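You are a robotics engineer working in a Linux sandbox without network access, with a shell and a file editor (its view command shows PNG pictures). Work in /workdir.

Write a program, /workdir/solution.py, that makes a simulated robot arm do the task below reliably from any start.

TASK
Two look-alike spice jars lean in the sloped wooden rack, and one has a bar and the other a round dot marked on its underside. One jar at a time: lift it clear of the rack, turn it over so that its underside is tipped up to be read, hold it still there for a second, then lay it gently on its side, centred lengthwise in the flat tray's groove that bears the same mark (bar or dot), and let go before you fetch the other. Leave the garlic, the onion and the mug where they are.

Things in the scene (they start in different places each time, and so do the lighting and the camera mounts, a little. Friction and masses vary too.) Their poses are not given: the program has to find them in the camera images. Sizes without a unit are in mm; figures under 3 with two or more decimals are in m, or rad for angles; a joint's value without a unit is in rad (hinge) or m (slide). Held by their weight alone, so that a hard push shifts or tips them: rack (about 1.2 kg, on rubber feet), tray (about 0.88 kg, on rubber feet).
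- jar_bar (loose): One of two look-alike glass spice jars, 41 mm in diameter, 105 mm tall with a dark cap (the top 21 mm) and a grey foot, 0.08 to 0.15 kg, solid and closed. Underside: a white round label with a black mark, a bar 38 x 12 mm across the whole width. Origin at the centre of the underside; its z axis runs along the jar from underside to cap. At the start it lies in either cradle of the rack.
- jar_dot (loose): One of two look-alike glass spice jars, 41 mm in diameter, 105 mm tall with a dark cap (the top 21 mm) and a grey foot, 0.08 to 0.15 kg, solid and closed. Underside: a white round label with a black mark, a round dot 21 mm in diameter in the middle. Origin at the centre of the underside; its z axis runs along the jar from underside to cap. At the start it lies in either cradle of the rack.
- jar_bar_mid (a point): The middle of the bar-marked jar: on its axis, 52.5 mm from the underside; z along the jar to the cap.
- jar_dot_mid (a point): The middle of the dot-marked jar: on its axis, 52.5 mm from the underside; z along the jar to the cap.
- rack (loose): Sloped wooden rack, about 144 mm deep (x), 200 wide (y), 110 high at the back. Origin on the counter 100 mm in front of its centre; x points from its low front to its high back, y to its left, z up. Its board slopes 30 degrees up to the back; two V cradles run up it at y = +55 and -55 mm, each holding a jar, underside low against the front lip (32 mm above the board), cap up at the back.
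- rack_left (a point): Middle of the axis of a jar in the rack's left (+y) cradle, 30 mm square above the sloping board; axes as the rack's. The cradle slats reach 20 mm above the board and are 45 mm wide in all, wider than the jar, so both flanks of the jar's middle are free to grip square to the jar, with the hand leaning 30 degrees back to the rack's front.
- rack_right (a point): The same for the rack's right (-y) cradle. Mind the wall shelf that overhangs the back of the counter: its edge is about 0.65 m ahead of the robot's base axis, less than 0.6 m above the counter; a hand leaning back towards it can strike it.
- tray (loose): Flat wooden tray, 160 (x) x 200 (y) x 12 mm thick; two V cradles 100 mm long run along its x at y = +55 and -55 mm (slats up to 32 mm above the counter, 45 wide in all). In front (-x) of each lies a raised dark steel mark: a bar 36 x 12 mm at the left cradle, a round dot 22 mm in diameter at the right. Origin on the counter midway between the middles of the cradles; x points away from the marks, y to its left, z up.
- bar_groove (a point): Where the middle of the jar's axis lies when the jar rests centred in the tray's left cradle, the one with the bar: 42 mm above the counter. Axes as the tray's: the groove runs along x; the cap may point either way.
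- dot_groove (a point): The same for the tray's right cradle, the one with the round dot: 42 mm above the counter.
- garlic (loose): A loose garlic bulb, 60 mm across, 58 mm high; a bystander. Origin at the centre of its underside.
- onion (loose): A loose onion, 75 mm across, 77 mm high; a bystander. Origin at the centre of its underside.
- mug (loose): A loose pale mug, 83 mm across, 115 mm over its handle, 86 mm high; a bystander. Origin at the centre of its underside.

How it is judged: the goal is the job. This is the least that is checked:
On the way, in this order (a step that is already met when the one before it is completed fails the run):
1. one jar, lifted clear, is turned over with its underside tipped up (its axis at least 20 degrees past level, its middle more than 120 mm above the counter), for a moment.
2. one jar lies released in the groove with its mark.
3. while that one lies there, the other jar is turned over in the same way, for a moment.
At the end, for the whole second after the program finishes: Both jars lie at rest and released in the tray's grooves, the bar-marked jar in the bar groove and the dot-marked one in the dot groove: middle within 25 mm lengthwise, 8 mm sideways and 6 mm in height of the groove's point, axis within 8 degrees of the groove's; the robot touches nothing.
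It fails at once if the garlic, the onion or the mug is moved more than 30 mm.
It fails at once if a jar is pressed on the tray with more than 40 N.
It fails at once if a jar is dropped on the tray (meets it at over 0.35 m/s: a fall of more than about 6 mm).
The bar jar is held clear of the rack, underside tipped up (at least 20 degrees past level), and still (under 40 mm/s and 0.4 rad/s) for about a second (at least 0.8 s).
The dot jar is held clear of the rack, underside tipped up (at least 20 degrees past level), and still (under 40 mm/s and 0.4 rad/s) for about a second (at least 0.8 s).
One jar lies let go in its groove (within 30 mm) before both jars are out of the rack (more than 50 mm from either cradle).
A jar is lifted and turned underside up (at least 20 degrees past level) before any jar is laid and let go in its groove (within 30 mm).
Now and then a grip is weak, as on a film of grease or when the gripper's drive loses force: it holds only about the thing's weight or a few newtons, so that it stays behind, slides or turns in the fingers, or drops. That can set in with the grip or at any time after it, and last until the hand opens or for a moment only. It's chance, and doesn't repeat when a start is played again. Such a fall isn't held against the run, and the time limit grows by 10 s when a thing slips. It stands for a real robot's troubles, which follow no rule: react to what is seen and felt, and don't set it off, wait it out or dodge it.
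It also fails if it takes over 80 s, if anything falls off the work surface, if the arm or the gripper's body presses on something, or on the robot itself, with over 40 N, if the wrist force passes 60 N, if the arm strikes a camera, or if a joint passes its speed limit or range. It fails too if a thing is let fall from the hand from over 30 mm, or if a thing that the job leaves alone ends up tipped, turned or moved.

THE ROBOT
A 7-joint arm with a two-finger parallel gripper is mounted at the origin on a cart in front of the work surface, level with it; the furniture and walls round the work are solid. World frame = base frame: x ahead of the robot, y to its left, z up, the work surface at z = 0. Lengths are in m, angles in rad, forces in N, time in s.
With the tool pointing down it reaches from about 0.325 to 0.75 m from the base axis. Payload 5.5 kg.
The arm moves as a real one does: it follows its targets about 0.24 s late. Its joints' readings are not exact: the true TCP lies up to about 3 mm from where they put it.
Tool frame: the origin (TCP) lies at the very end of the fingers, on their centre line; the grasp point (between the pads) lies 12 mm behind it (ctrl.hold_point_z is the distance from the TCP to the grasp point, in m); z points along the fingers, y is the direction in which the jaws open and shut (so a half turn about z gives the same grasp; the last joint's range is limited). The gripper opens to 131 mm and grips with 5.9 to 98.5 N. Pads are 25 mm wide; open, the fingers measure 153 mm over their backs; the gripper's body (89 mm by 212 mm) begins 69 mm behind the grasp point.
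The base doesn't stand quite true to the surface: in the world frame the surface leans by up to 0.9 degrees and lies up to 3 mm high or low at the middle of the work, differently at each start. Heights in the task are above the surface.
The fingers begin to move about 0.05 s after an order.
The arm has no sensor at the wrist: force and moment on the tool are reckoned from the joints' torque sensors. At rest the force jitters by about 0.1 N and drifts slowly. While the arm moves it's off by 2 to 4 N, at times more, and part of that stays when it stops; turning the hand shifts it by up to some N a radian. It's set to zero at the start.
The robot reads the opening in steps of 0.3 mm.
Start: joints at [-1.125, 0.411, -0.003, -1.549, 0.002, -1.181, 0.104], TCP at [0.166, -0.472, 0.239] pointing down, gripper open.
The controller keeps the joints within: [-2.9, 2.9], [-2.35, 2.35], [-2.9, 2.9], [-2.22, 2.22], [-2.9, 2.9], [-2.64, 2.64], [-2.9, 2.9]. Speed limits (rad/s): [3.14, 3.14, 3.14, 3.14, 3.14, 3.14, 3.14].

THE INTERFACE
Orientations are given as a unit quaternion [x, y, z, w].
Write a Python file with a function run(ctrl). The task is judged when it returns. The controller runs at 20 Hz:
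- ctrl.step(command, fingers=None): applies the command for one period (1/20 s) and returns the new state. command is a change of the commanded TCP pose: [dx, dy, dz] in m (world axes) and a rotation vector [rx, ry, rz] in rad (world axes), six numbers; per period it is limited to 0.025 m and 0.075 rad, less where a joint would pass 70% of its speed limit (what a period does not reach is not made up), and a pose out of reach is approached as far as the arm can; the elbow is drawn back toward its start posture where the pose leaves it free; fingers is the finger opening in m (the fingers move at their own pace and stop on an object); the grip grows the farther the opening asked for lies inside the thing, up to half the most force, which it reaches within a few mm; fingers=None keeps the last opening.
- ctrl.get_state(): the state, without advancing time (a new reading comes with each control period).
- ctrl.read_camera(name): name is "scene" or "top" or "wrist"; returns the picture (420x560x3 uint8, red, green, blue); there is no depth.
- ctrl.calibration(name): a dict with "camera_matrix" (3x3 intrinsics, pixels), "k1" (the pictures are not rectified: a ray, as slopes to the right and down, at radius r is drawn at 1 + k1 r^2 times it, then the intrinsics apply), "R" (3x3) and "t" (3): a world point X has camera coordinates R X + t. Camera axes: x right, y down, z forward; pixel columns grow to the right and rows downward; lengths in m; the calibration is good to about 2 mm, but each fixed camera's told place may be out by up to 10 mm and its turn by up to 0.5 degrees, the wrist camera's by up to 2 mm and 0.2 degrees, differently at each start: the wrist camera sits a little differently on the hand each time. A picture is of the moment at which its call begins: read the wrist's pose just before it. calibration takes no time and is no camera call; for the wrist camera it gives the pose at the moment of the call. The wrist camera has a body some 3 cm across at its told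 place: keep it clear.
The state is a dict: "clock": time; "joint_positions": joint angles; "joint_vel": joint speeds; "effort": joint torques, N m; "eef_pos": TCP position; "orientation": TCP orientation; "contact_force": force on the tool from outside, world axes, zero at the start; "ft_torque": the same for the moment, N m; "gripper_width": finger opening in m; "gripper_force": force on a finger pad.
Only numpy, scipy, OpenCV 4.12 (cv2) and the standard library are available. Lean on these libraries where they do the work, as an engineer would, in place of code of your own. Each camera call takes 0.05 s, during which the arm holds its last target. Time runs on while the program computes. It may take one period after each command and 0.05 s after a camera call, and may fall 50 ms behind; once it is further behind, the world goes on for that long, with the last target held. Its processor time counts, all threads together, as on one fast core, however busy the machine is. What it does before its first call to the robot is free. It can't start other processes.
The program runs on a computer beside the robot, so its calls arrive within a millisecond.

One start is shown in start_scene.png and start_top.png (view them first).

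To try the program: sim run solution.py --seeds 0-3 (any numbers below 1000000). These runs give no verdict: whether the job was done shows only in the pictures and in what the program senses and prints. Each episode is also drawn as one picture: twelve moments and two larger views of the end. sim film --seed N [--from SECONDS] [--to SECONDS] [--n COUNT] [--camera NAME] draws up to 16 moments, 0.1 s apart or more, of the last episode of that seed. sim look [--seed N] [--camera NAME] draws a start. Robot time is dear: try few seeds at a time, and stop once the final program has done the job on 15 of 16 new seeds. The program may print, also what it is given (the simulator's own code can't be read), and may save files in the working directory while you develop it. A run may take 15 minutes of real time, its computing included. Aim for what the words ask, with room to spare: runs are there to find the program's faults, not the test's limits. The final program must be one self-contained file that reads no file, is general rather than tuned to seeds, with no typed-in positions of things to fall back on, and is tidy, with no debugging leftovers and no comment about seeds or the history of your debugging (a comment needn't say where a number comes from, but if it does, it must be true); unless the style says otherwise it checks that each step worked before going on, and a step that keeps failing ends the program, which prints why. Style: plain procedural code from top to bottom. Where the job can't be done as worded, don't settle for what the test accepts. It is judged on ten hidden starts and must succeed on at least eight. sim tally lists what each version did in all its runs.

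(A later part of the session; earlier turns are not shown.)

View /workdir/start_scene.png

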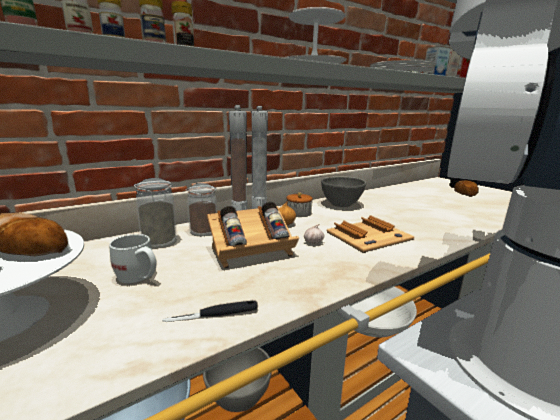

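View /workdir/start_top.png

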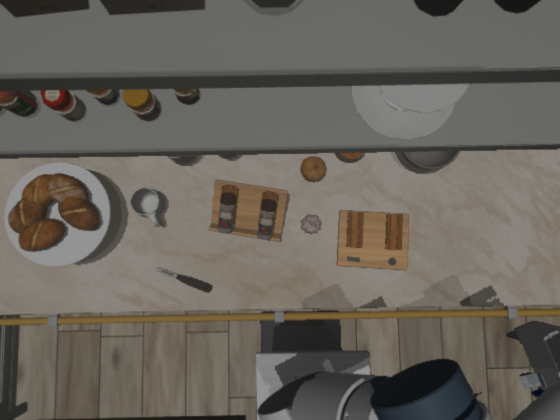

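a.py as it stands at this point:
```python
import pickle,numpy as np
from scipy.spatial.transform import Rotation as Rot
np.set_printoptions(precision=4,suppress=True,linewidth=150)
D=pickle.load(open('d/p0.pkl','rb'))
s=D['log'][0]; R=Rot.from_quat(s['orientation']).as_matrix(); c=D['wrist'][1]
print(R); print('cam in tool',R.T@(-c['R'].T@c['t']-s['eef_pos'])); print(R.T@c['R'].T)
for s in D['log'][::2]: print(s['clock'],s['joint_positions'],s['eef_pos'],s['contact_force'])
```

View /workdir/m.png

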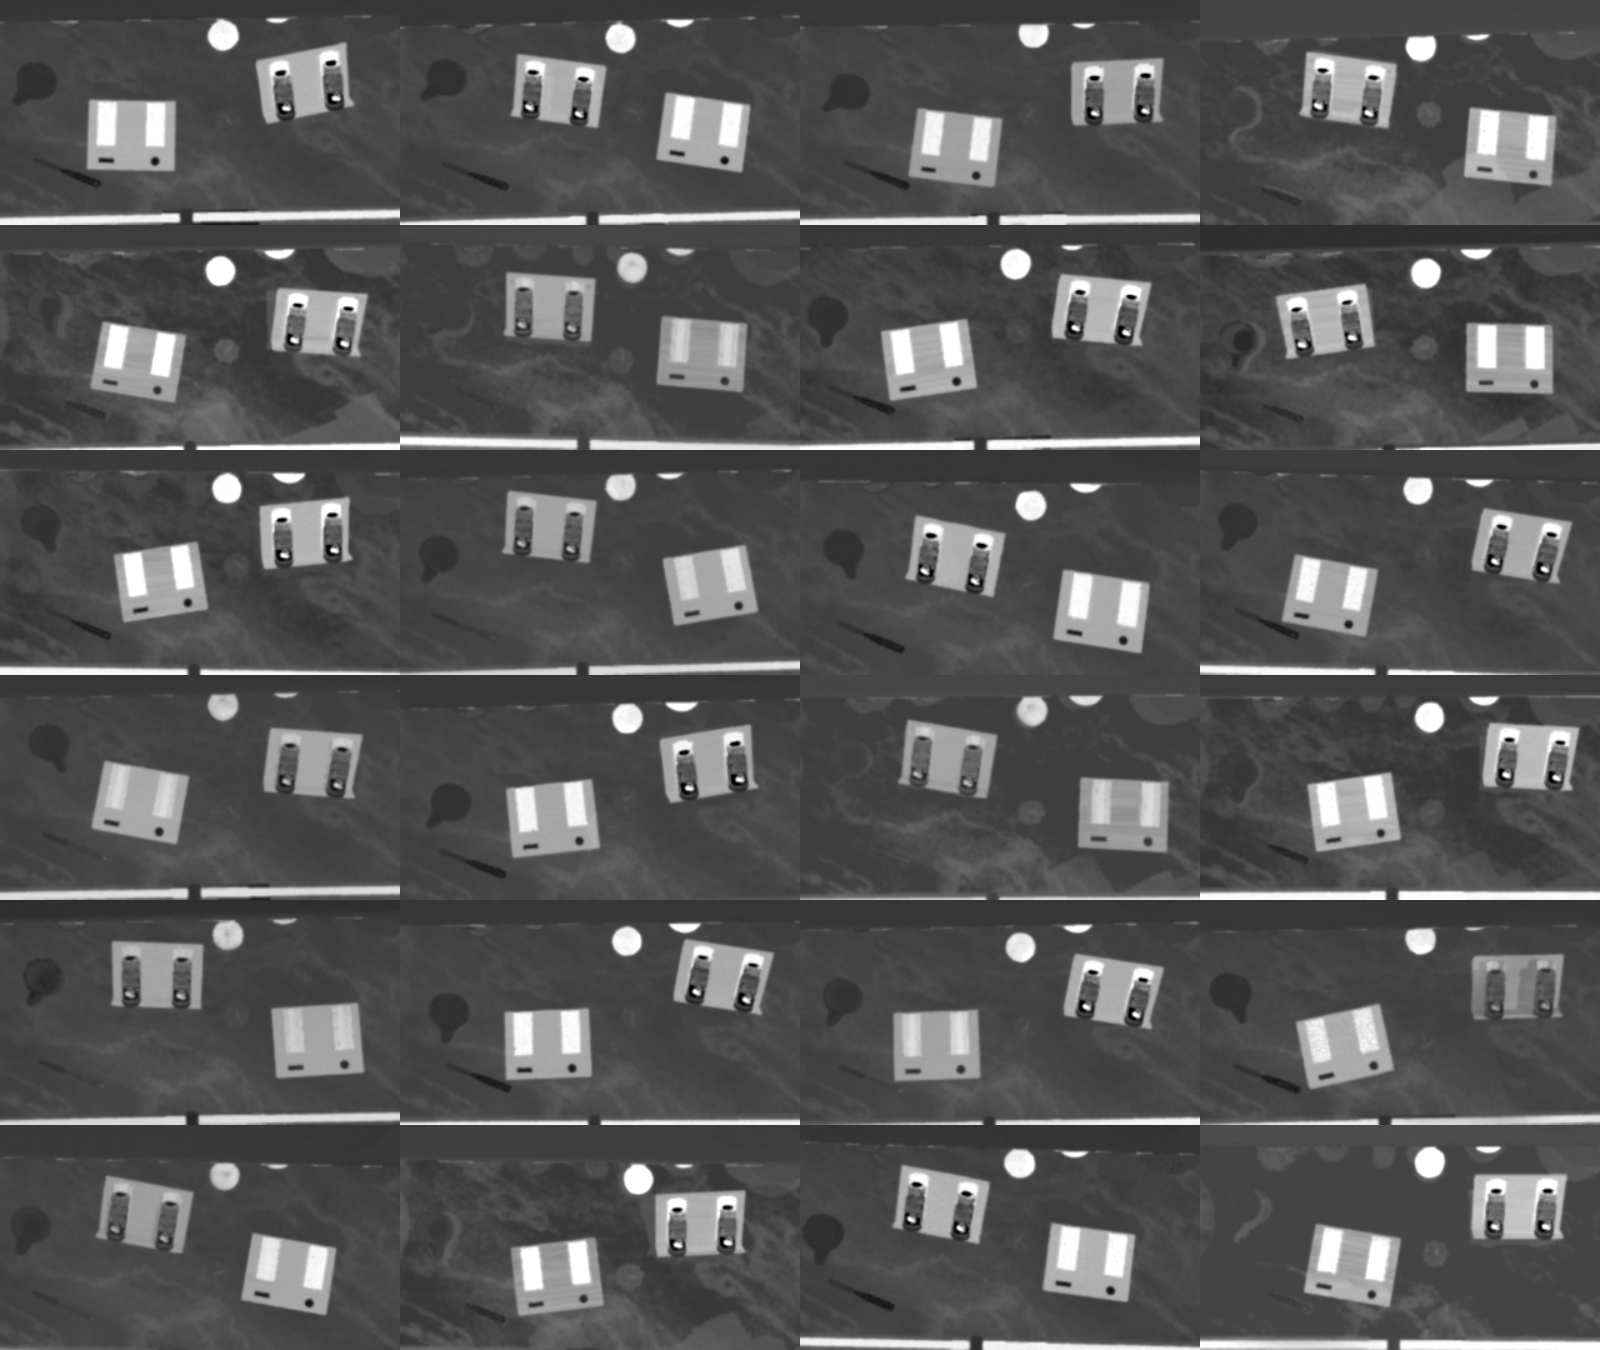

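```bash
cd /workdir; cat > lib.py <<'E'
import numpy as np, cv2
from scipy.spatial.transform import Rotation as Rot
DT=0.05
def project(cal,X):
    c=np.asarray(X)@cal['R'].T+cal['t']
    s=c[...,:2]/np.maximum(c[...,2:],1e-3)
    s=s*(1+cal['k1']*(s**2).sum(-1,keepdims=True))
    K=cal['camera_matrix']
    return s*[K[0,0],K[1,1]]+K[:2,2]
def warmth(img,blur=.7):
    a=cv2.GaussianBlur(img.astype('f4'),(0,0),blur)+4
    return np.log((a[...,0]+a[...,1])/2/a[...,2])
def plan_view(a,cal,z,xs,ys):
    X,Y=np.meshgrid(xs,ys,indexing='ij')
    uv=project(cal,np.stack([X,Y,z+0*X],-1)).astype('f4')
    return cv2.remap(a,uv[...,0],uv[...,1],cv2.INTER_LINEAR,borderMode=cv2.BORDER_REPLICATE)
TRAY=[(-.025,0,.16,.2,1),(0,.055,.1,.045,1.6),(0,-.055,.1,.045,1.6),(-.08,.055,.012,.036,0),(-.08,-.055,.02,.02,0)]
RACK=[(0,0,.144,.2,1),(-.01,.055,.11,.041,.1),(-.01,-.055,.11,.041,.1)]
def coarse(img,cal,shape,z):
    st=.004; xs=np.arange(.25,.8,st); ys=np.arange(-.55,.55,st)
    w=plan_view(warmth(img),cal,z,xs,ys); w=np.clip(w-np.median(w),0,.7)
    g=np.arange(-32,33)*st; X,Y=np.meshgrid(g,g,indexing='ij'); best=(-1,)
    for a in np.radians(np.arange(-30,31,3)):
        u=X*np.cos(a)+Y*np.sin(a); v=-X*np.sin(a)+Y*np.cos(a); T=np.zeros(X.shape,'f4')
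        for cx,cy,lx,ly,val in shape: T[(abs(u-cx)<lx/2)&(abs(v-cy)<ly/2)]=val
        _,s,_,(j,i)=cv2.minMaxLoc(cv2.matchTemplate(w,T,cv2.TM_CCOEFF_NORMED))
        best=max(best,(s,xs[i+32],ys[j+32],a))
    return best
def hand(yaw,lean):
    return Rot.from_euler('ZY',[yaw,-lean])*Rot.from_euler('x',np.pi)
E
cat > a.py <<'E'
from lib import *
import pickle,time
c=pickle.load(open('d/p0.pkl','rb'))['top'][1]
for i in list(range(1,7))+list(range(9,27)):
    im=cv2.imread(f'pics/look_{i}.png')[...,::-1]; t=time.time()
    print(np.round(coarse(im,c,TRAY,.015),3),np.round(coarse(im,c,RACK,.075),3),round(time.time()-t,2))
E
python3 a.py
cat > ik.py <<'E'
import numpy as np
from scipy.spatial.transform import Rotation as Rot
from lib import hand
np.set_printoptions(precision=2,suppress=True,linewidth=150)
sg=(1,1,1,-1,1,-1,1); q0=np.array([-1.125,0.411,-0.003,-1.549,0.002,-1.181,0.104])
def fk(q):
    R=np.eye(3);Rs=[]
    for i in range(7):
        R=R@Rot.from_rotvec(np.array([0,0,1.] if i%2==0 else [0,1.,0])*q[i]*sg[i]).as_matrix();Rs.append(R)
    sh=np.array([0,0,.3554])+.1194*Rs[0][:,1]; el=sh+.4363*Rs[2][:,2]; el2=el-.0977*Rs[2][:,1]; wr=el2+.3494*Rs[4][:,2]; wr2=wr-.0742*Rs[4][:,1]
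    return wr2+.3842*Rs[6][:,2],R@np.diag([-1,-1,1]),el,wr,wr2
def err(q,p,R):
    f=fk(q); return np.r_[p-f[0],Rot.from_matrix(R@f[1].T).as_rotvec()]
def go(q,p1,R1,n=25):
    p0,R0=fk(q)[:2]; rv=(R1*Rot.from_matrix(R0).inv()).as_rotvec(); Qs=[]
    for s in np.linspace(0,1,n+1)[1:]:
        p=p0+s*(np.array(p1)-p0);R=Rot.from_rotvec(s*rv).as_matrix()@R0
        for it in range(3):
            e=err(q,p,R);J=np.array([(e-err(q+d*1e-5,p,R))/1e-5 for d in np.eye(7)]).T
            Ji=np.linalg.pinv(J); q=q+Ji@e+(np.eye(7)-Ji@J)@(q0-q)*(.1 if it==0 else 0)
        Qs.append(q)
    f=fk(q);print(q,'max',np.abs(Qs).max(0),'el',f[2],'wr',f[3],f[4]); return q
if __name__=='__main__':
    r=np.radians
    q=go(q0,[.42,-.15,.2],hand(0,0))
    for y in(-.22,.25):
        q=go(q,[.42,y,.2],hand(0,0))
        q=go(q,[.47,y,.22],hand(0,r(30)))
        q=go(q,[.55,y,.08],hand(0,r(30)))
        q=go(q,[.48,y,.2],hand(0,r(30)))
        for az in(-70,-90):
            q=go(q,[.42,y/2,.17],hand(r(az),r(-35)))
            q=go(q,[.47,y/2,.17],hand(0,0))
        q=go(q,[.47,y,.03],hand(0,0))
E
python3 ik.py
```

```text
[0.973 0.458 0.226 0.   ] [ 0.814  0.538 -0.162  0.157] 0.07
[ 0.965  0.458 -0.17  -0.157] [ 0.756  0.526  0.162 -0.157] 0.06
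[ 0.957  0.43   0.166 -0.157] [ 0.803  0.518 -0.186  0.   ] 0.06
[ 0.969  0.426 -0.182 -0.105] [ 0.821  0.53   0.182 -0.157] 0.06
[ 0.956  0.454  0.206 -0.157] [ 0.79   0.506 -0.19  -0.105] 0.06
[ 0.962  0.466 -0.166 -0.105] [ 0.85   0.546  0.182 -0.105] 0.06
[0.972 0.458 0.234 0.105] [ 0.818  0.534 -0.15  -0.105] 0.05
[ 0.958  0.454 -0.182 -0.052] [0.815 0.518 0.23  0.105] 0.05
[0.955 0.466 0.162 0.157] [ 0.756  0.534 -0.162  0.052] 0.05
[ 0.955  0.45  -0.178  0.157] [ 0.852  0.558  0.182 -0.105] 0.05
[ 0.971  0.394 -0.162 -0.157] [ 0.839  0.494  0.17  -0.209] 0.05
[ 0.955  0.434  0.226 -0.209] [ 0.786  0.506 -0.194 -0.209] 0.05
[ 0.966  0.474  0.202 -0.209] [ 0.873  0.526 -0.174 -0.105] 0.05
[0.971 0.438 0.182 0.105] [ 0.767  0.522 -0.17   0.157] 0.05
[ 0.965  0.442 -0.21  -0.052] [ 0.877  0.542  0.186 -0.157] 0.05
[0.957 0.454 0.178 0.105] [ 0.778  0.538 -0.218 -0.105] 0.05
[ 0.969  0.438 -0.194  0.052] [ 0.89   0.562  0.162 -0.052] 0.05
[0.964 0.438 0.19  0.   ] [ 0.731  0.55  -0.198 -0.209] 0.05
[0.964 0.434 0.214 0.   ] [ 0.81   0.518 -0.178 -0.209] 0.05
[0.964 0.434 0.202 0.209] [ 0.843  0.53  -0.186  0.   ] 0.05
[ 0.955  0.418 -0.138 -0.209] [ 0.859  0.53   0.194 -0.209] 0.05
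[0.943 0.418 0.17  0.105] [ 0.703  0.502 -0.15   0.   ] 0.07
[ 0.959  0.446 -0.138 -0.157] [ 0.823  0.554  0.198 -0.209] 0.05
[ 0.968  0.446  0.174 -0.157] [ 0.809  0.538 -0.19   0.   ] 0.05
[-0.52  0.24  0.37 -1.91 -0.1  -1.01 -0.11] max [1.1  0.39 0.37 1.92 0.1  1.17 0.11] el [0.15 0.05 0.78] wr [ 0.43 -0.08  0.58] [ 0.42 -0.15  0.58]
[-0.64  0.3   0.35 -1.82 -0.12 -1.04 -0.25] max [0.64 0.3  0.36 1.91 0.12 1.04 0.25] el [0.18 0.02 0.77] wr [ 0.44 -0.15  0.58] [ 0.42 -0.22  0.58]
[-0.79  0.12  0.28 -2.08  0.44 -0.52 -0.85] max [0.79 0.29 0.34 2.08 0.44 1.01 0.85] el [0.12 0.05 0.79] wr [ 0.33 -0.17  0.58] [ 0.28 -0.22  0.55]
[-0.75  0.49  0.42 -2.12  0.15 -0.09 -0.57] max [0.79 0.49 0.43 2.13 0.44 0.51 0.85] el [ 0.23 -0.05  0.74] wr [ 0.39 -0.16  0.43] [ 0.36 -0.22  0.41]
[-0.93  0.13  0.48 -2.15  0.41 -0.44 -0.8 ] max [1.   0.47 0.63 2.22 0.41 0.44 0.8 ] el [0.13 0.03 0.79] wr [ 0.33 -0.17  0.56] [ 0.29 -0.22  0.53]
[-0.68  0.66  0.31 -1.45  0.25 -1.49  0.76] max [0.88 0.66 0.45 2.13 0.32 1.49 0.76] el [ 0.28 -0.07  0.7 ] wr [ 0.53 -0.26  0.51] [ 0.5  -0.32  0.48]
[-0.4   0.35  0.37 -1.85 -0.15 -0.97  0.04] max [0.67 0.65 0.37 1.85 0.23 1.48 0.73] el [0.19 0.05 0.76] wr [ 0.47 -0.04  0.55] [ 0.47 -0.11  0.55]
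[-0.72  0.58  0.2  -1.58  0.42 -1.34  0.87] max [0.72 0.58 0.37 1.83 0.42 1.34 0.87] el [ 0.26 -0.07  0.72] wr [ 0.47 -0.28  0.52] [ 0.42 -0.33  0.48]
[-0.4   0.35  0.37 -1.85 -0.15 -0.97  0.04] max [0.7  0.58 0.37 1.85 0.4  1.34 0.84] el [0.19 0.05 0.76] wr [ 0.47 -0.04  0.55] [ 0.47 -0.11  0.55]
[-0.54  0.65  0.29 -1.85 -0.28 -0.68 -0.09] max [0.54 0.65 0.37 1.88 0.28 0.95 0.09] el [ 0.29 -0.03  0.7 ] wr [ 0.48 -0.15  0.41] [ 0.47 -0.22  0.41]
[ 0.2   0.29  0.57 -1.86 -0.18 -1.05  0.85] max [0.51 0.62 0.57 2.02 0.27 1.05 0.85] el [0.1  0.14 0.77] wr [0.36 0.3  0.58] [0.42 0.25 0.58]
[ 0.33  0.11  0.53 -2.36 -0.97 -0.54  1.67] max [0.33 0.28 0.57 2.36 0.97 1.03 1.67] el [0.01 0.13 0.79] wr [0.21 0.24 0.52] [0.28 0.25 0.55]
[-0.03  0.55  0.75 -2.38 -1.81 -0.65  2.26] max [0.32 0.55 0.75 2.38 1.81 0.65 2.26] el [0.23 0.11 0.73] wr [0.31 0.2  0.38] [0.36 0.25 0.41]
[ 0.15  0.13  0.71 -2.42 -1.12 -0.52  1.82] max [0.15 0.54 0.92 2.47 1.79 0.67 2.25] el [0.04 0.13 0.79] wr [0.23 0.23 0.5 ] [0.29 0.25 0.53]
[-0.37  0.48  0.41 -1.76  0.42 -1.19  1.03] max [0.37 0.48 0.71 2.39 0.99 1.19 1.73] el [0.23 0.04 0.74] wr [ 0.51 -0.02  0.52] [ 0.5  -0.08  0.48]
[-0.    0.34  0.49 -1.88 -0.19 -0.97  0.57] max [0.35 0.48 0.49 1.88 0.4  1.19 1.01] el [0.14 0.12 0.77] wr [0.43 0.19 0.55] [0.47 0.13 0.55]
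[-0.34  0.39  0.26 -1.9   0.61 -1.01  1.11] max [0.34 0.4  0.48 1.9  0.61 1.07 1.11] el [0.2  0.06 0.76] wr [ 0.45 -0.04  0.52] [ 0.42 -0.1   0.48]
[-0.    0.34  0.49 -1.88 -0.19 -0.97  0.57] max [0.33 0.4  0.49 1.89 0.58 1.07 1.1 ] el [0.14 0.12 0.77] wr [0.43 0.19 0.55] [0.47 0.13 0.55]
[ 0.34  0.66  0.35 -1.83 -0.33 -0.71  0.87] max [0.34 0.66 0.49 1.91 0.33 0.96 0.87] el [0.21 0.2  0.7 ] wr [0.41 0.3  0.41] [0.47 0.25 0.41]
```

```bash
cd /workdir; cat > a.py <<'E'
from ik import *
from lib import *
import pickle
r=np.radians
for lean in (20,15):
  for (x,y,yaw) in [(.48,.115,-12),(.48,.115,12),(.49,-.1,0),(.49,-.1,12),(.56,-.27,0)]:
    print(lean,x,y,yaw)
    q=go(q0,[.42,y,.2],hand(0,0))
    q=go(q,[x-.03,y,.16],hand(r(yaw),r(lean)))
    q=go(q,[x,y,.075],hand(r(yaw),r(lean)))
c=pickle.load(open('d/p0.pkl','rb'))['scene']
im=c[0][...,::-1].copy()
for z in(.4,.45,.5,.55,.6):
    p=project(c[1],np.array([[.65,y,z] for y in np.linspace(-.6,.6,10)]))
    cv2.polylines(im,[p.astype('i4')],False,(0,255,0)); cv2.putText(im,str(z),tuple(p[5].astype(int)),0,.4,(255,255,255))
cv2.imwrite('m.png',cv2.resize(im,None,fx=2,fy=2))
E
python3 a.py | grep -v '^\[.*wr \[.*0.58\] \[ *0.42'
cat > probe1.py <<'E'
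import pickle,time
exec(open('/workdir/lib.py').read())
def run(ctrl):
    s=ctrl.get_state(); cur=[s['eef_pos'].copy(),Rot.from_quat(s['orientation'])]; log=[]; pics={}
    def move(p,R,v=.25,w=.8,f=None):
        p0,R0=cur; rv=(R*R0.inv()).as_rotvec(); n=int(max(np.linalg.norm(p-p0)/v,np.linalg.norm(rv)/w,.3)*1.5/DT)+1
        t=np.linspace(0,1,n+1); 
        for d in np.diff(t*t*(3-2*t)): log.append(ctrl.step(np.r_[d*(p-p0),d*rv],f))
        cur[:]=[p,R]
        for i in range(14): log.append(ctrl.step(np.zeros(6)))
        s=log[-1]; print(round(s['clock'],2),np.round((s['eef_pos']-p)*1e3,1),np.round(np.degrees((Rot.from_quat(s['orientation'])*R.inv()).as_rotvec()),2),np.round(s['joint_positions'],2),np.round(s['contact_force'],1))
    def pic(tag,n='wrist'):
        s=ctrl.get_state();c=ctrl.calibration(n);pics[tag]=(ctrl.read_camera(n),c,s)
    pic('top','top'); pic('scene','scene')
    T=coarse(*pics['top'][:2],TRAY,.015); K=coarse(*pics['top'][:2],RACK,.075); print(T,K)
    def tray():
        R=hand(T[3],0); move(np.array([T[1],T[2],.012])-R.apply([.065,.02,.16]),R); pic('tray')
    def rack():
        R=hand(K[3],np.radians(10)); move(np.array([K[1],K[2],.075])-R.apply([.035,.02,.12]),R); pic('rack')
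        R=hand(K[3],np.radians(18)); move(np.array([K[1]-.015,K[2]+.055,.08])-R.apply([0,0,.08]),R,f=.08); pic('jar')
    for f in ([tray,rack] if T[2]<K[2] else [rack,tray]): f()
    pickle.dump(dict(pics=pics,log=log,T=T,K=K),open('d/p1_%d.pkl'%(time.time()*1e3%1e9),'wb'))
E
```

View /workdir/m.png

```text
20 0.48 0.115 -12
[ 0.17  0.15  0.4  -2.39 -0.72 -0.46  1.4 ] max [0.17 0.16 0.62 2.39 0.72 0.97 1.4 ] el [0.04 0.13 0.79] wr [0.26 0.17 0.5 ] [0.32 0.14 0.52]
[ 0.72  0.6  -0.28 -2.17 -0.49 -0.14  1.18] max [0.72 0.6  0.39 2.39 0.95 0.45 1.57] el [0.11 0.25 0.72] wr [0.29 0.18 0.41] [0.35 0.14 0.44]
20 0.48 0.115 12
[ 0.01  0.1   0.46 -2.4  -0.41 -0.33  0.62] max [0.13 0.16 0.63 2.4  0.41 0.97 0.62] el [0.04 0.12 0.79] wr [0.27 0.14 0.51] [0.32 0.09 0.52]
[ 0.46  0.5  -0.09 -2.21 -0.19 -0.1   0.36] max [0.46 0.5  0.45 2.41 0.57 0.32 0.72] el [0.13 0.2  0.74] wr [0.31 0.15 0.43] [0.35 0.09 0.44]
20 0.49 -0.1 0
[-0.41  0.16  0.31 -2.26 -0.03 -0.39 -0.09] max [0.44 0.2  0.39 2.26 0.09 0.97 0.09] el [0.11 0.08 0.79] wr [ 0.33 -0.03  0.52] [ 0.33 -0.1   0.52]
[-0.24  0.44  0.13 -2.22 -0.09 -0.14 -0.04] max [0.41 0.44 0.31 2.26 0.11 0.38 0.08] el [0.21 0.07 0.75] wr [ 0.36 -0.03  0.44] [ 0.36 -0.1   0.44]
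20 0.49 -0.1 12
[-0.54  0.16  0.37 -2.2   0.16 -0.47 -0.52] max [0.54 0.2  0.39 2.2  0.16 0.97 0.52] el [0.12 0.07 0.79] wr [ 0.35 -0.06  0.53] [ 0.33 -0.13  0.52]
[-0.47  0.4   0.35 -2.23 -0.02 -0.2  -0.36] max [0.54 0.4  0.38 2.24 0.15 0.46 0.51] el [0.21 0.03 0.76] wr [ 0.37 -0.05  0.45] [ 0.36 -0.13  0.44]
20 0.56 -0.27 0
[-0.76  0.4   0.37 -1.86  0.01 -0.59 -0.45] max [0.76 0.4  0.37 1.86 0.13 1.05 0.45] el [ 0.2  -0.03  0.76] wr [ 0.43 -0.2   0.53] [ 0.4  -0.27  0.52]
[-0.71  0.58  0.35 -1.87 -0.11 -0.41 -0.35] max [0.76 0.58 0.37 1.87 0.11 0.58 0.45] el [ 0.26 -0.06  0.72] wr [ 0.45 -0.2   0.44] [ 0.43 -0.27  0.44]
15 0.48 0.115 -12
[ 0.11  0.17  0.45 -2.28 -0.48 -0.57  1.14] max [0.12 0.17 0.63 2.28 0.48 0.97 1.14] el [0.06 0.13 0.79] wr [0.3  0.18 0.51] [0.35 0.14 0.53]
[ 0.47  0.51 -0.03 -2.15 -0.49 -0.31  1.11] max [0.47 0.51 0.44 2.28 0.61 0.56 1.23] el [0.14 0.2  0.74] wr [0.33 0.18 0.43] [0.38 0.14 0.45]
15 0.48 0.115 12
[-0.03  0.13  0.5  -2.29 -0.28 -0.49  0.48] max [0.13 0.16 0.63 2.29 0.28 0.97 0.55] el [0.06 0.12 0.79] wr [0.31 0.15 0.52] [0.35 0.09 0.53]
[ 0.27  0.45  0.12 -2.2  -0.38 -0.25  0.51] max [0.27 0.45 0.5  2.3  0.43 0.48 0.58] el [0.15 0.17 0.75] wr [0.33 0.15 0.44] [0.38 0.09 0.45]
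15 0.49 -0.1 0
[-0.41  0.19  0.33 -2.17 -0.08 -0.53 -0.03] max [0.44 0.2  0.39 2.17 0.09 0.98 0.03] el [0.12 0.08 0.78] wr [ 0.36 -0.03  0.53] [ 0.36 -0.1   0.53]
[-0.27  0.44  0.19 -2.15 -0.18 -0.29  0.05] max [0.41 0.44 0.33 2.18 0.18 0.52 0.05] el [0.21 0.07 0.75] wr [ 0.39 -0.03  0.45] [ 0.39 -0.1   0.45]
15 0.49 -0.1 12
[-0.5   0.19  0.38 -2.14  0.03 -0.57 -0.37] max [0.5  0.2  0.4  2.14 0.09 0.98 0.37] el [0.13 0.06 0.78] wr [ 0.37 -0.05  0.54] [ 0.36 -0.12  0.53]
[-0.42  0.42  0.32 -2.16 -0.13 -0.33 -0.24] max [0.5  0.42 0.38 2.17 0.13 0.56 0.36] el [0.21 0.04 0.75] wr [ 0.39 -0.05  0.45] [ 0.39 -0.12  0.45]
15 0.56 -0.27 0
[-0.72  0.43  0.37 -1.78 -0.07 -0.72 -0.36] max [0.72 0.43 0.37 1.78 0.13 1.05 0.36] el [ 0.22 -0.03  0.75] wr [ 0.46 -0.2   0.54] [ 0.43 -0.27  0.53]
[-0.67  0.61  0.34 -1.78 -0.17 -0.55 -0.27] max [0.72 0.61 0.36 1.78 0.17 0.71 0.35] el [ 0.27 -0.06  0.71] wr [ 0.48 -0.2   0.45] [ 0.46 -0.27  0.45]
```

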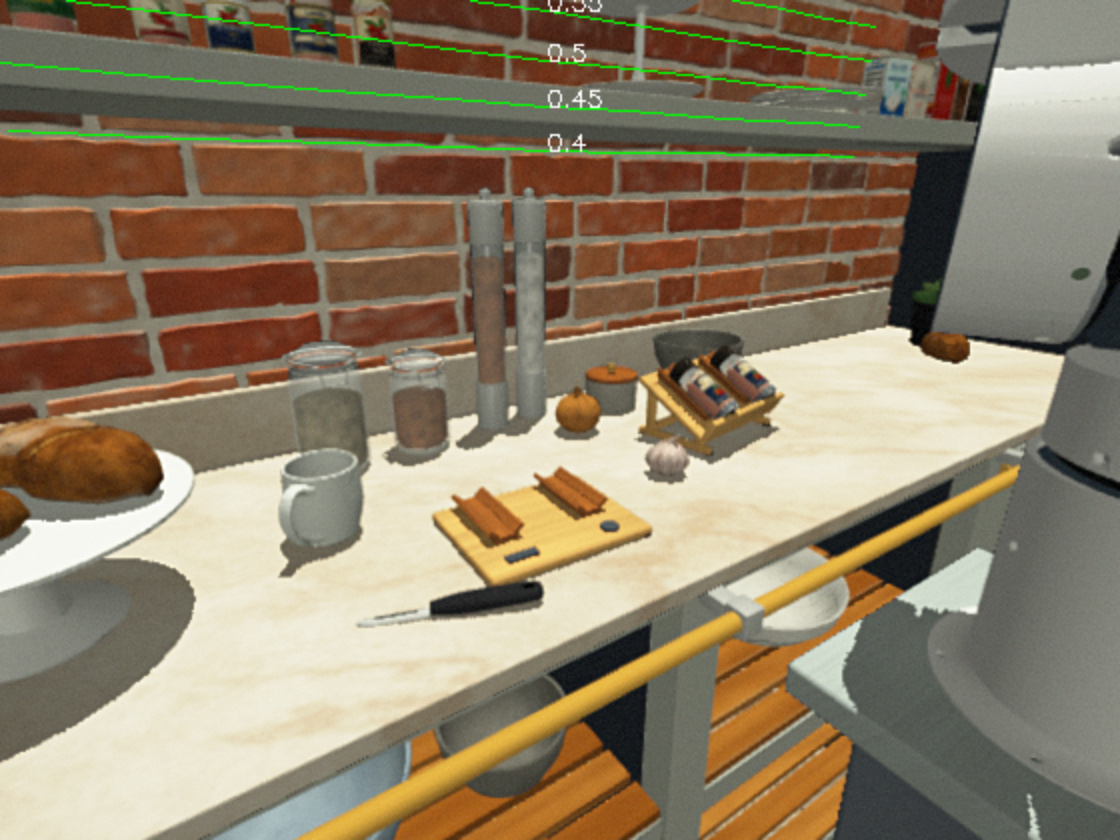

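```bash
cd /workdir; sed -i 's/np.radians(10)); move/np.radians(3)); move/; s/R=hand(K\[3\],np.radians(18)); move(np.array(\[K\[1\]-.015,K\[2\]+.055,.08\])-R.apply(\[0,0,.08\])/R=hand(K[3],np.radians(12)); move(np.array([K[1]-.02,K[2]+.055,.16])/' probe1.py; sim run probe1.py --seeds 11; sim run probe1.py --seeds 20; sim run probe1.py --seeds 6; python3 -c "
import pickle,glob,cv2,numpy as np,os
rows=[]
for f in sorted(glob.glob('d/p1_*'),key=os.path.getmtime):
    P=pickle.load(open(f,'rb'))['pics']; rows.append(np.hstack([P[k][0][...,::-1] for k in ['tray','rack','jar']]))
cv2.imwrite('m.png',np.vstack(rows))"
```

View /workdir/m.png

```text
seed 11: ran (8.65 s)
  peaks (forces smoothed over 0.04 s; joint_speed as a share of its limit): {'wrist_N': 1.7, 'joint_speed': 0.22}
  printed:
    (0.9755470752716064, np.float64(0.43400000000000016), np.float64(-0.1659999999999997), np.float64(-0.15707963267948966)) (0.8360333442687988, np.float64(0.5220000000000002), np.float64(0.1700000000000006), np.float64(-0.15707963267948966))
    3.2 [ 0.8 -4.6  5.8] [-0.18 -0.81 -0.02] [-0.3   0.24  0.09 -2.   -0.03 -0.89 -0.04] [ 1.2 -0.3  1.6]
    6.1 [ 0.9 -4.5  5.9] [-0.18 -0.81 -0.06] [ 0.43  0.42  0.11 -1.67 -0.1  -1.01  0.74] [ 1.9 -1.4  2.1]
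    7.3 [ 1.1 -5.7  6. ] [-0.28 -0.82 -0.08] [ 0.64  0.47 -0.04 -1.77 -0.21 -0.75  0.91] [0.  0.9 2.1]
seed 11 drawn, picture: /workdir/pics/film_2_11.png
1 run
seed 20: ran (9.05 s)
  peaks (forces smoothed over 0.04 s; joint_speed as a share of its limit): {'wrist_N': 2.0, 'joint_speed': 0.26}
  printed:
    (0.9730603694915771, np.float64(0.4500000000000002), np.float64(0.1740000000000006), np.float64(0.20943951023931956)) (0.8338876962661743, np.float64(0.5500000000000003), np.float64(-0.22199999999999975), np.float64(0.0))
    3.45 [ 0.4 -3.6  2.4] [-0.08 -0.39 -0.02] [-0.44  0.45  0.21 -1.6  -0.09 -1.04 -0.22] [-2.8 -3.2  2.1]
    4.65 [-0.3 -3.5  2.4] [-0.04 -0.33 -0.06] [-0.33  0.43  0.1  -1.77  0.01 -0.73 -0.25] [-3.2 -3.9  0.5]
    7.7 [ 0.4 -3.4  2.3] [ 0.03 -0.39 -0.09] [ 0.54  0.31  0.02 -1.91 -0.01 -0.91  0.36] [-3.7 -3.6  0.1]
seed 20 drawn, picture: /workdir/pics/film_3_20.png
1 run
seed 6: ran (8.75 s)
  peaks (forces smoothed over 0.04 s; joint_speed as a share of its limit): {'wrist_N': 1.66, 'joint_speed': 0.23}
  printed:
    (0.9732481241226196, np.float64(0.4900000000000002), np.float64(-0.18599999999999972), np.float64(-0.05235987755982989)) (0.8944145441055298, np.float64(0.5580000000000003), np.float64(0.1700000000000006), np.float64(0.0))
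    3.25 [-0.2 -1.4  3.6] [-0.12 -0.47 -0.01] [-0.36  0.34  0.14 -1.85 -0.06 -0.95 -0.14] [-2.8 -1.3  0.5]
    6.2 [-0.5 -1.3  3.6] [-0.09 -0.43 -0.06] [ 0.38  0.47  0.13 -1.58 -0.1  -1.04  0.54] [-3.9  0.1 -0.3]
    7.4 [-0.1 -2.4  3.8] [-0.18 -0.45 -0.09] [ 0.56  0.51  0.   -1.69 -0.17 -0.76  0.67] [-4.7 -1.4  1.1]
seed 6 drawn, picture: /workdir/pics/film_4_6.png
1 run
```

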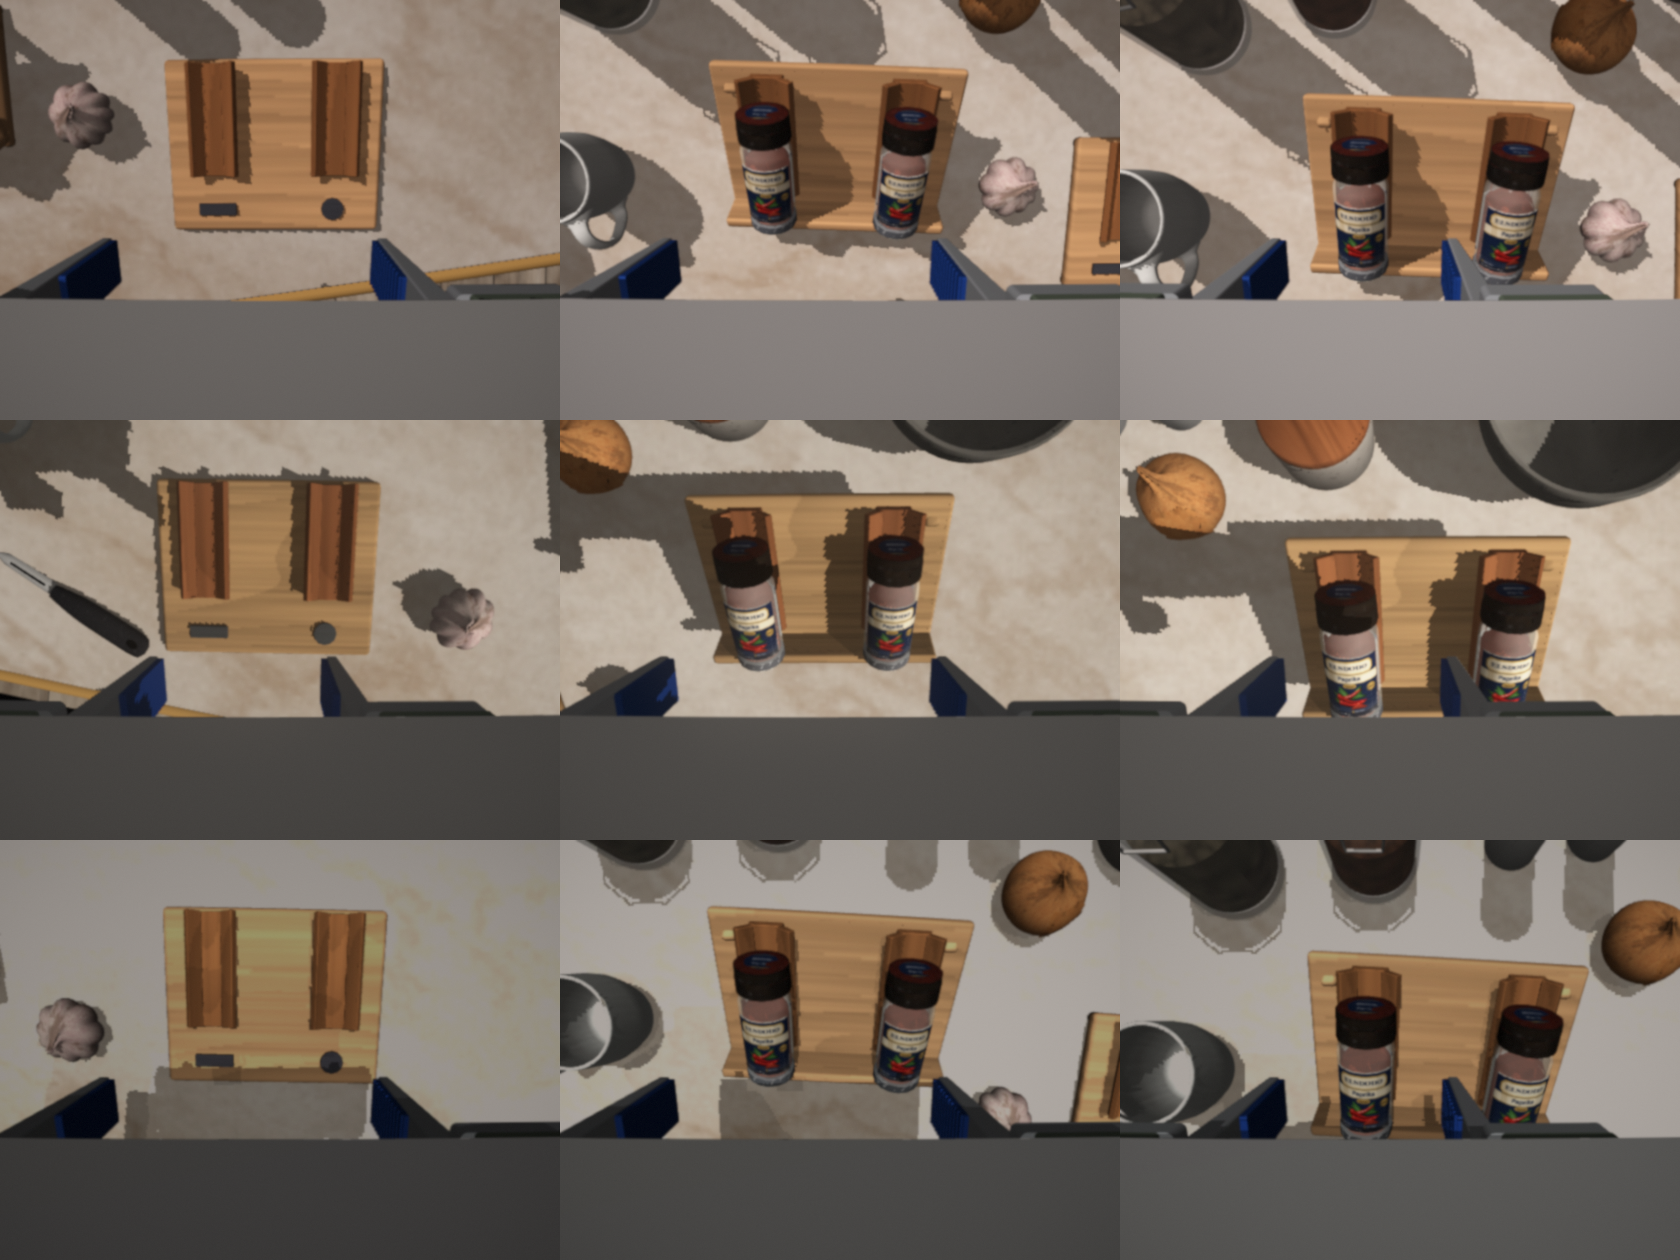

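```bash
cd /workdir; cat > a.py <<'E'
from lib import *
import pickle,glob,os
np.set_printoptions(precision=4,suppress=True,linewidth=150)
F=[pickle.load(open(f,'rb')) for f in sorted(glob.glob('d/p1_*'),key=os.path.getmtime)]
for s in F[0]['log'][:64:2]: print(s['clock'],s['eef_pos'],np.degrees(Rot.from_quat(s['orientation']).as_euler('ZYX')),s['contact_force'])
rows=[]
for D in F[:2]:
    im=D['pics']['rack'][0][40:270,110:430]
    w=np.clip(warmth(im)*200+40,0,255).astype('u1')
    rows.append(cv2.resize(np.hstack([im[...,::-1],np.dstack([w]*3)]),None,fx=2.8,fy=2.8,interpolation=cv2.INTER_CUBIC))
cv2.imwrite('m.png',np.vstack(rows))
E
python3 a.py
```

View /workdir/m.png

```text
0.15 [ 0.165  -0.4675  0.2327] [ -70.5973    0.7874 -179.9829] [0.7917 0.1394 0.5568]
0.25 [ 0.1649 -0.4676  0.2329] [ -70.607     0.7646 -179.9872] [ 0.3585 -0.4209  1.0208]
0.35 [ 0.165  -0.4675  0.2329] [ -70.5958    0.7688 -179.9897] [-0.1129 -0.7256  0.6398]
0.45 [ 0.1673 -0.4665  0.2342] [ -70.0477    0.4515 -179.9568] [-0.0434 -2.8948  0.2379]
0.55 [ 0.1711 -0.4612  0.2347] [ -68.9943    0.2466 -179.9349] [-0.3712 -2.3956  0.8717]
0.65 [ 0.1763 -0.4532  0.2343] [ -67.489     0.0917 -179.9183] [-0.3983 -0.5304  1.0155]
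0.75 [ 0.1825 -0.443   0.2331] [ -65.5126   -0.0111 -179.9836] [-0.8687 -2.018   1.6042]
0.85 [ 0.1916 -0.4301  0.2309] [ -63.0438   -0.0755 -179.9376] [-0.1061 -1.2069  3.9154]
0.95 [ 0.2009 -0.4154  0.2284] [ -60.3135   -0.1224 -179.9263] [-0.279  -2.2199  1.398 ]
1.05 [ 0.2113 -0.3991  0.2255] [ -57.2745   -0.1795 -179.9118] [-0.5281 -1.2778  1.3116]
1.15 [ 0.2227 -0.3814  0.2224] [ -53.9734   -0.2425 -179.8972] [ 0.053  -1.698   2.2786]
1.25 [ 0.2347 -0.3626  0.2191] [ -50.4664   -0.3082 -179.887 ] [ 0.7482 -0.3838  2.023 ]
1.35 [ 0.2472 -0.343   0.2156] [ -46.8079   -0.3766 -179.8796] [-0.0677 -1.236  -0.1076]
1.45 [ 0.26   -0.3228  0.212 ] [ -43.0504   -0.4436 -179.8773] [-0.716  -1.581   1.1965]
1.55 [ 0.2729 -0.3024  0.2083] [ -39.2451   -0.5111 -179.8797] [ 0.5284 -0.6539  1.9338]
1.65 [ 0.2857 -0.2821  0.2047] [ -35.4484   -0.5761 -179.8874] [0.1581 0.3616 1.6449]
1.75 [ 0.2983 -0.2621  0.2011] [ -31.7114   -0.6366 -179.8997] [ 0.9224 -0.3111  1.0214]
1.85 [ 0.3104 -0.2427  0.1975] [ -28.0904   -0.692  -179.9148] [1.0496 0.7225 0.0759]
1.95 [ 0.322  -0.2242  0.1942] [ -24.6374   -0.741  -179.9325] [ 1.163  -1.7605  1.0317]
2.05 [ 0.3328 -0.2068  0.191 ] [ -21.4073   -0.7863 -179.9506] [ 0.4476 -0.6565  1.1849]
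2.15 [ 0.3428 -0.1911  0.1889] [ -18.4539   -0.9284 -179.9862] [2.0052 0.0785 1.0158]
2.25 [ 0.3521 -0.1772  0.1877] [-15.8318  -1.1515 179.9631] [ 0.624  -0.8336  2.1039]
2.35 [ 0.36   -0.1652  0.1864] [-13.5869  -1.3149 179.9215] [1.889  0.1201 0.9868]
2.45 [ 0.3657 -0.1553  0.184 ] [-11.7634  -1.2409 179.9165] [ 1.7993 -0.101   4.1371]
2.55 [ 0.3686 -0.1474  0.1805] [-10.3936  -0.9179 179.969 ] [ 0.908  -1.7321  1.0241]
2.65 [ 0.3705 -0.1412  0.1779] [  -9.3344   -0.6428 -179.9611] [ 1.2499 -0.0934  0.7154]
2.75 [ 0.3723 -0.1405  0.1777] [ -8.9982  -0.6859 179.9491] [ 0.8367 -0.1648  1.072 ]
2.85 [ 0.3727 -0.1416  0.1779] [ -8.936   -0.7242 179.8178] [ 1.0549 -0.3363  1.5181]
2.95 [ 0.3731 -0.1412  0.1779] [ -8.9689  -0.7571 179.8703] [1.3761 0.1076 1.9914]
3.05 [ 0.3734 -0.1409  0.1778] [ -8.9936  -0.786  179.9153] [1.4265 0.0916 1.9295]
3.15 [ 0.3737 -0.1407  0.1778] [ -9.0118  -0.8119 179.9391] [ 1.3617 -0.1514  1.5186]
3.3 [ 0.3739 -0.1406  0.1778] [ -9.0276  -0.8448 179.9603] [ 0.9034 -0.6551  1.3215]
```

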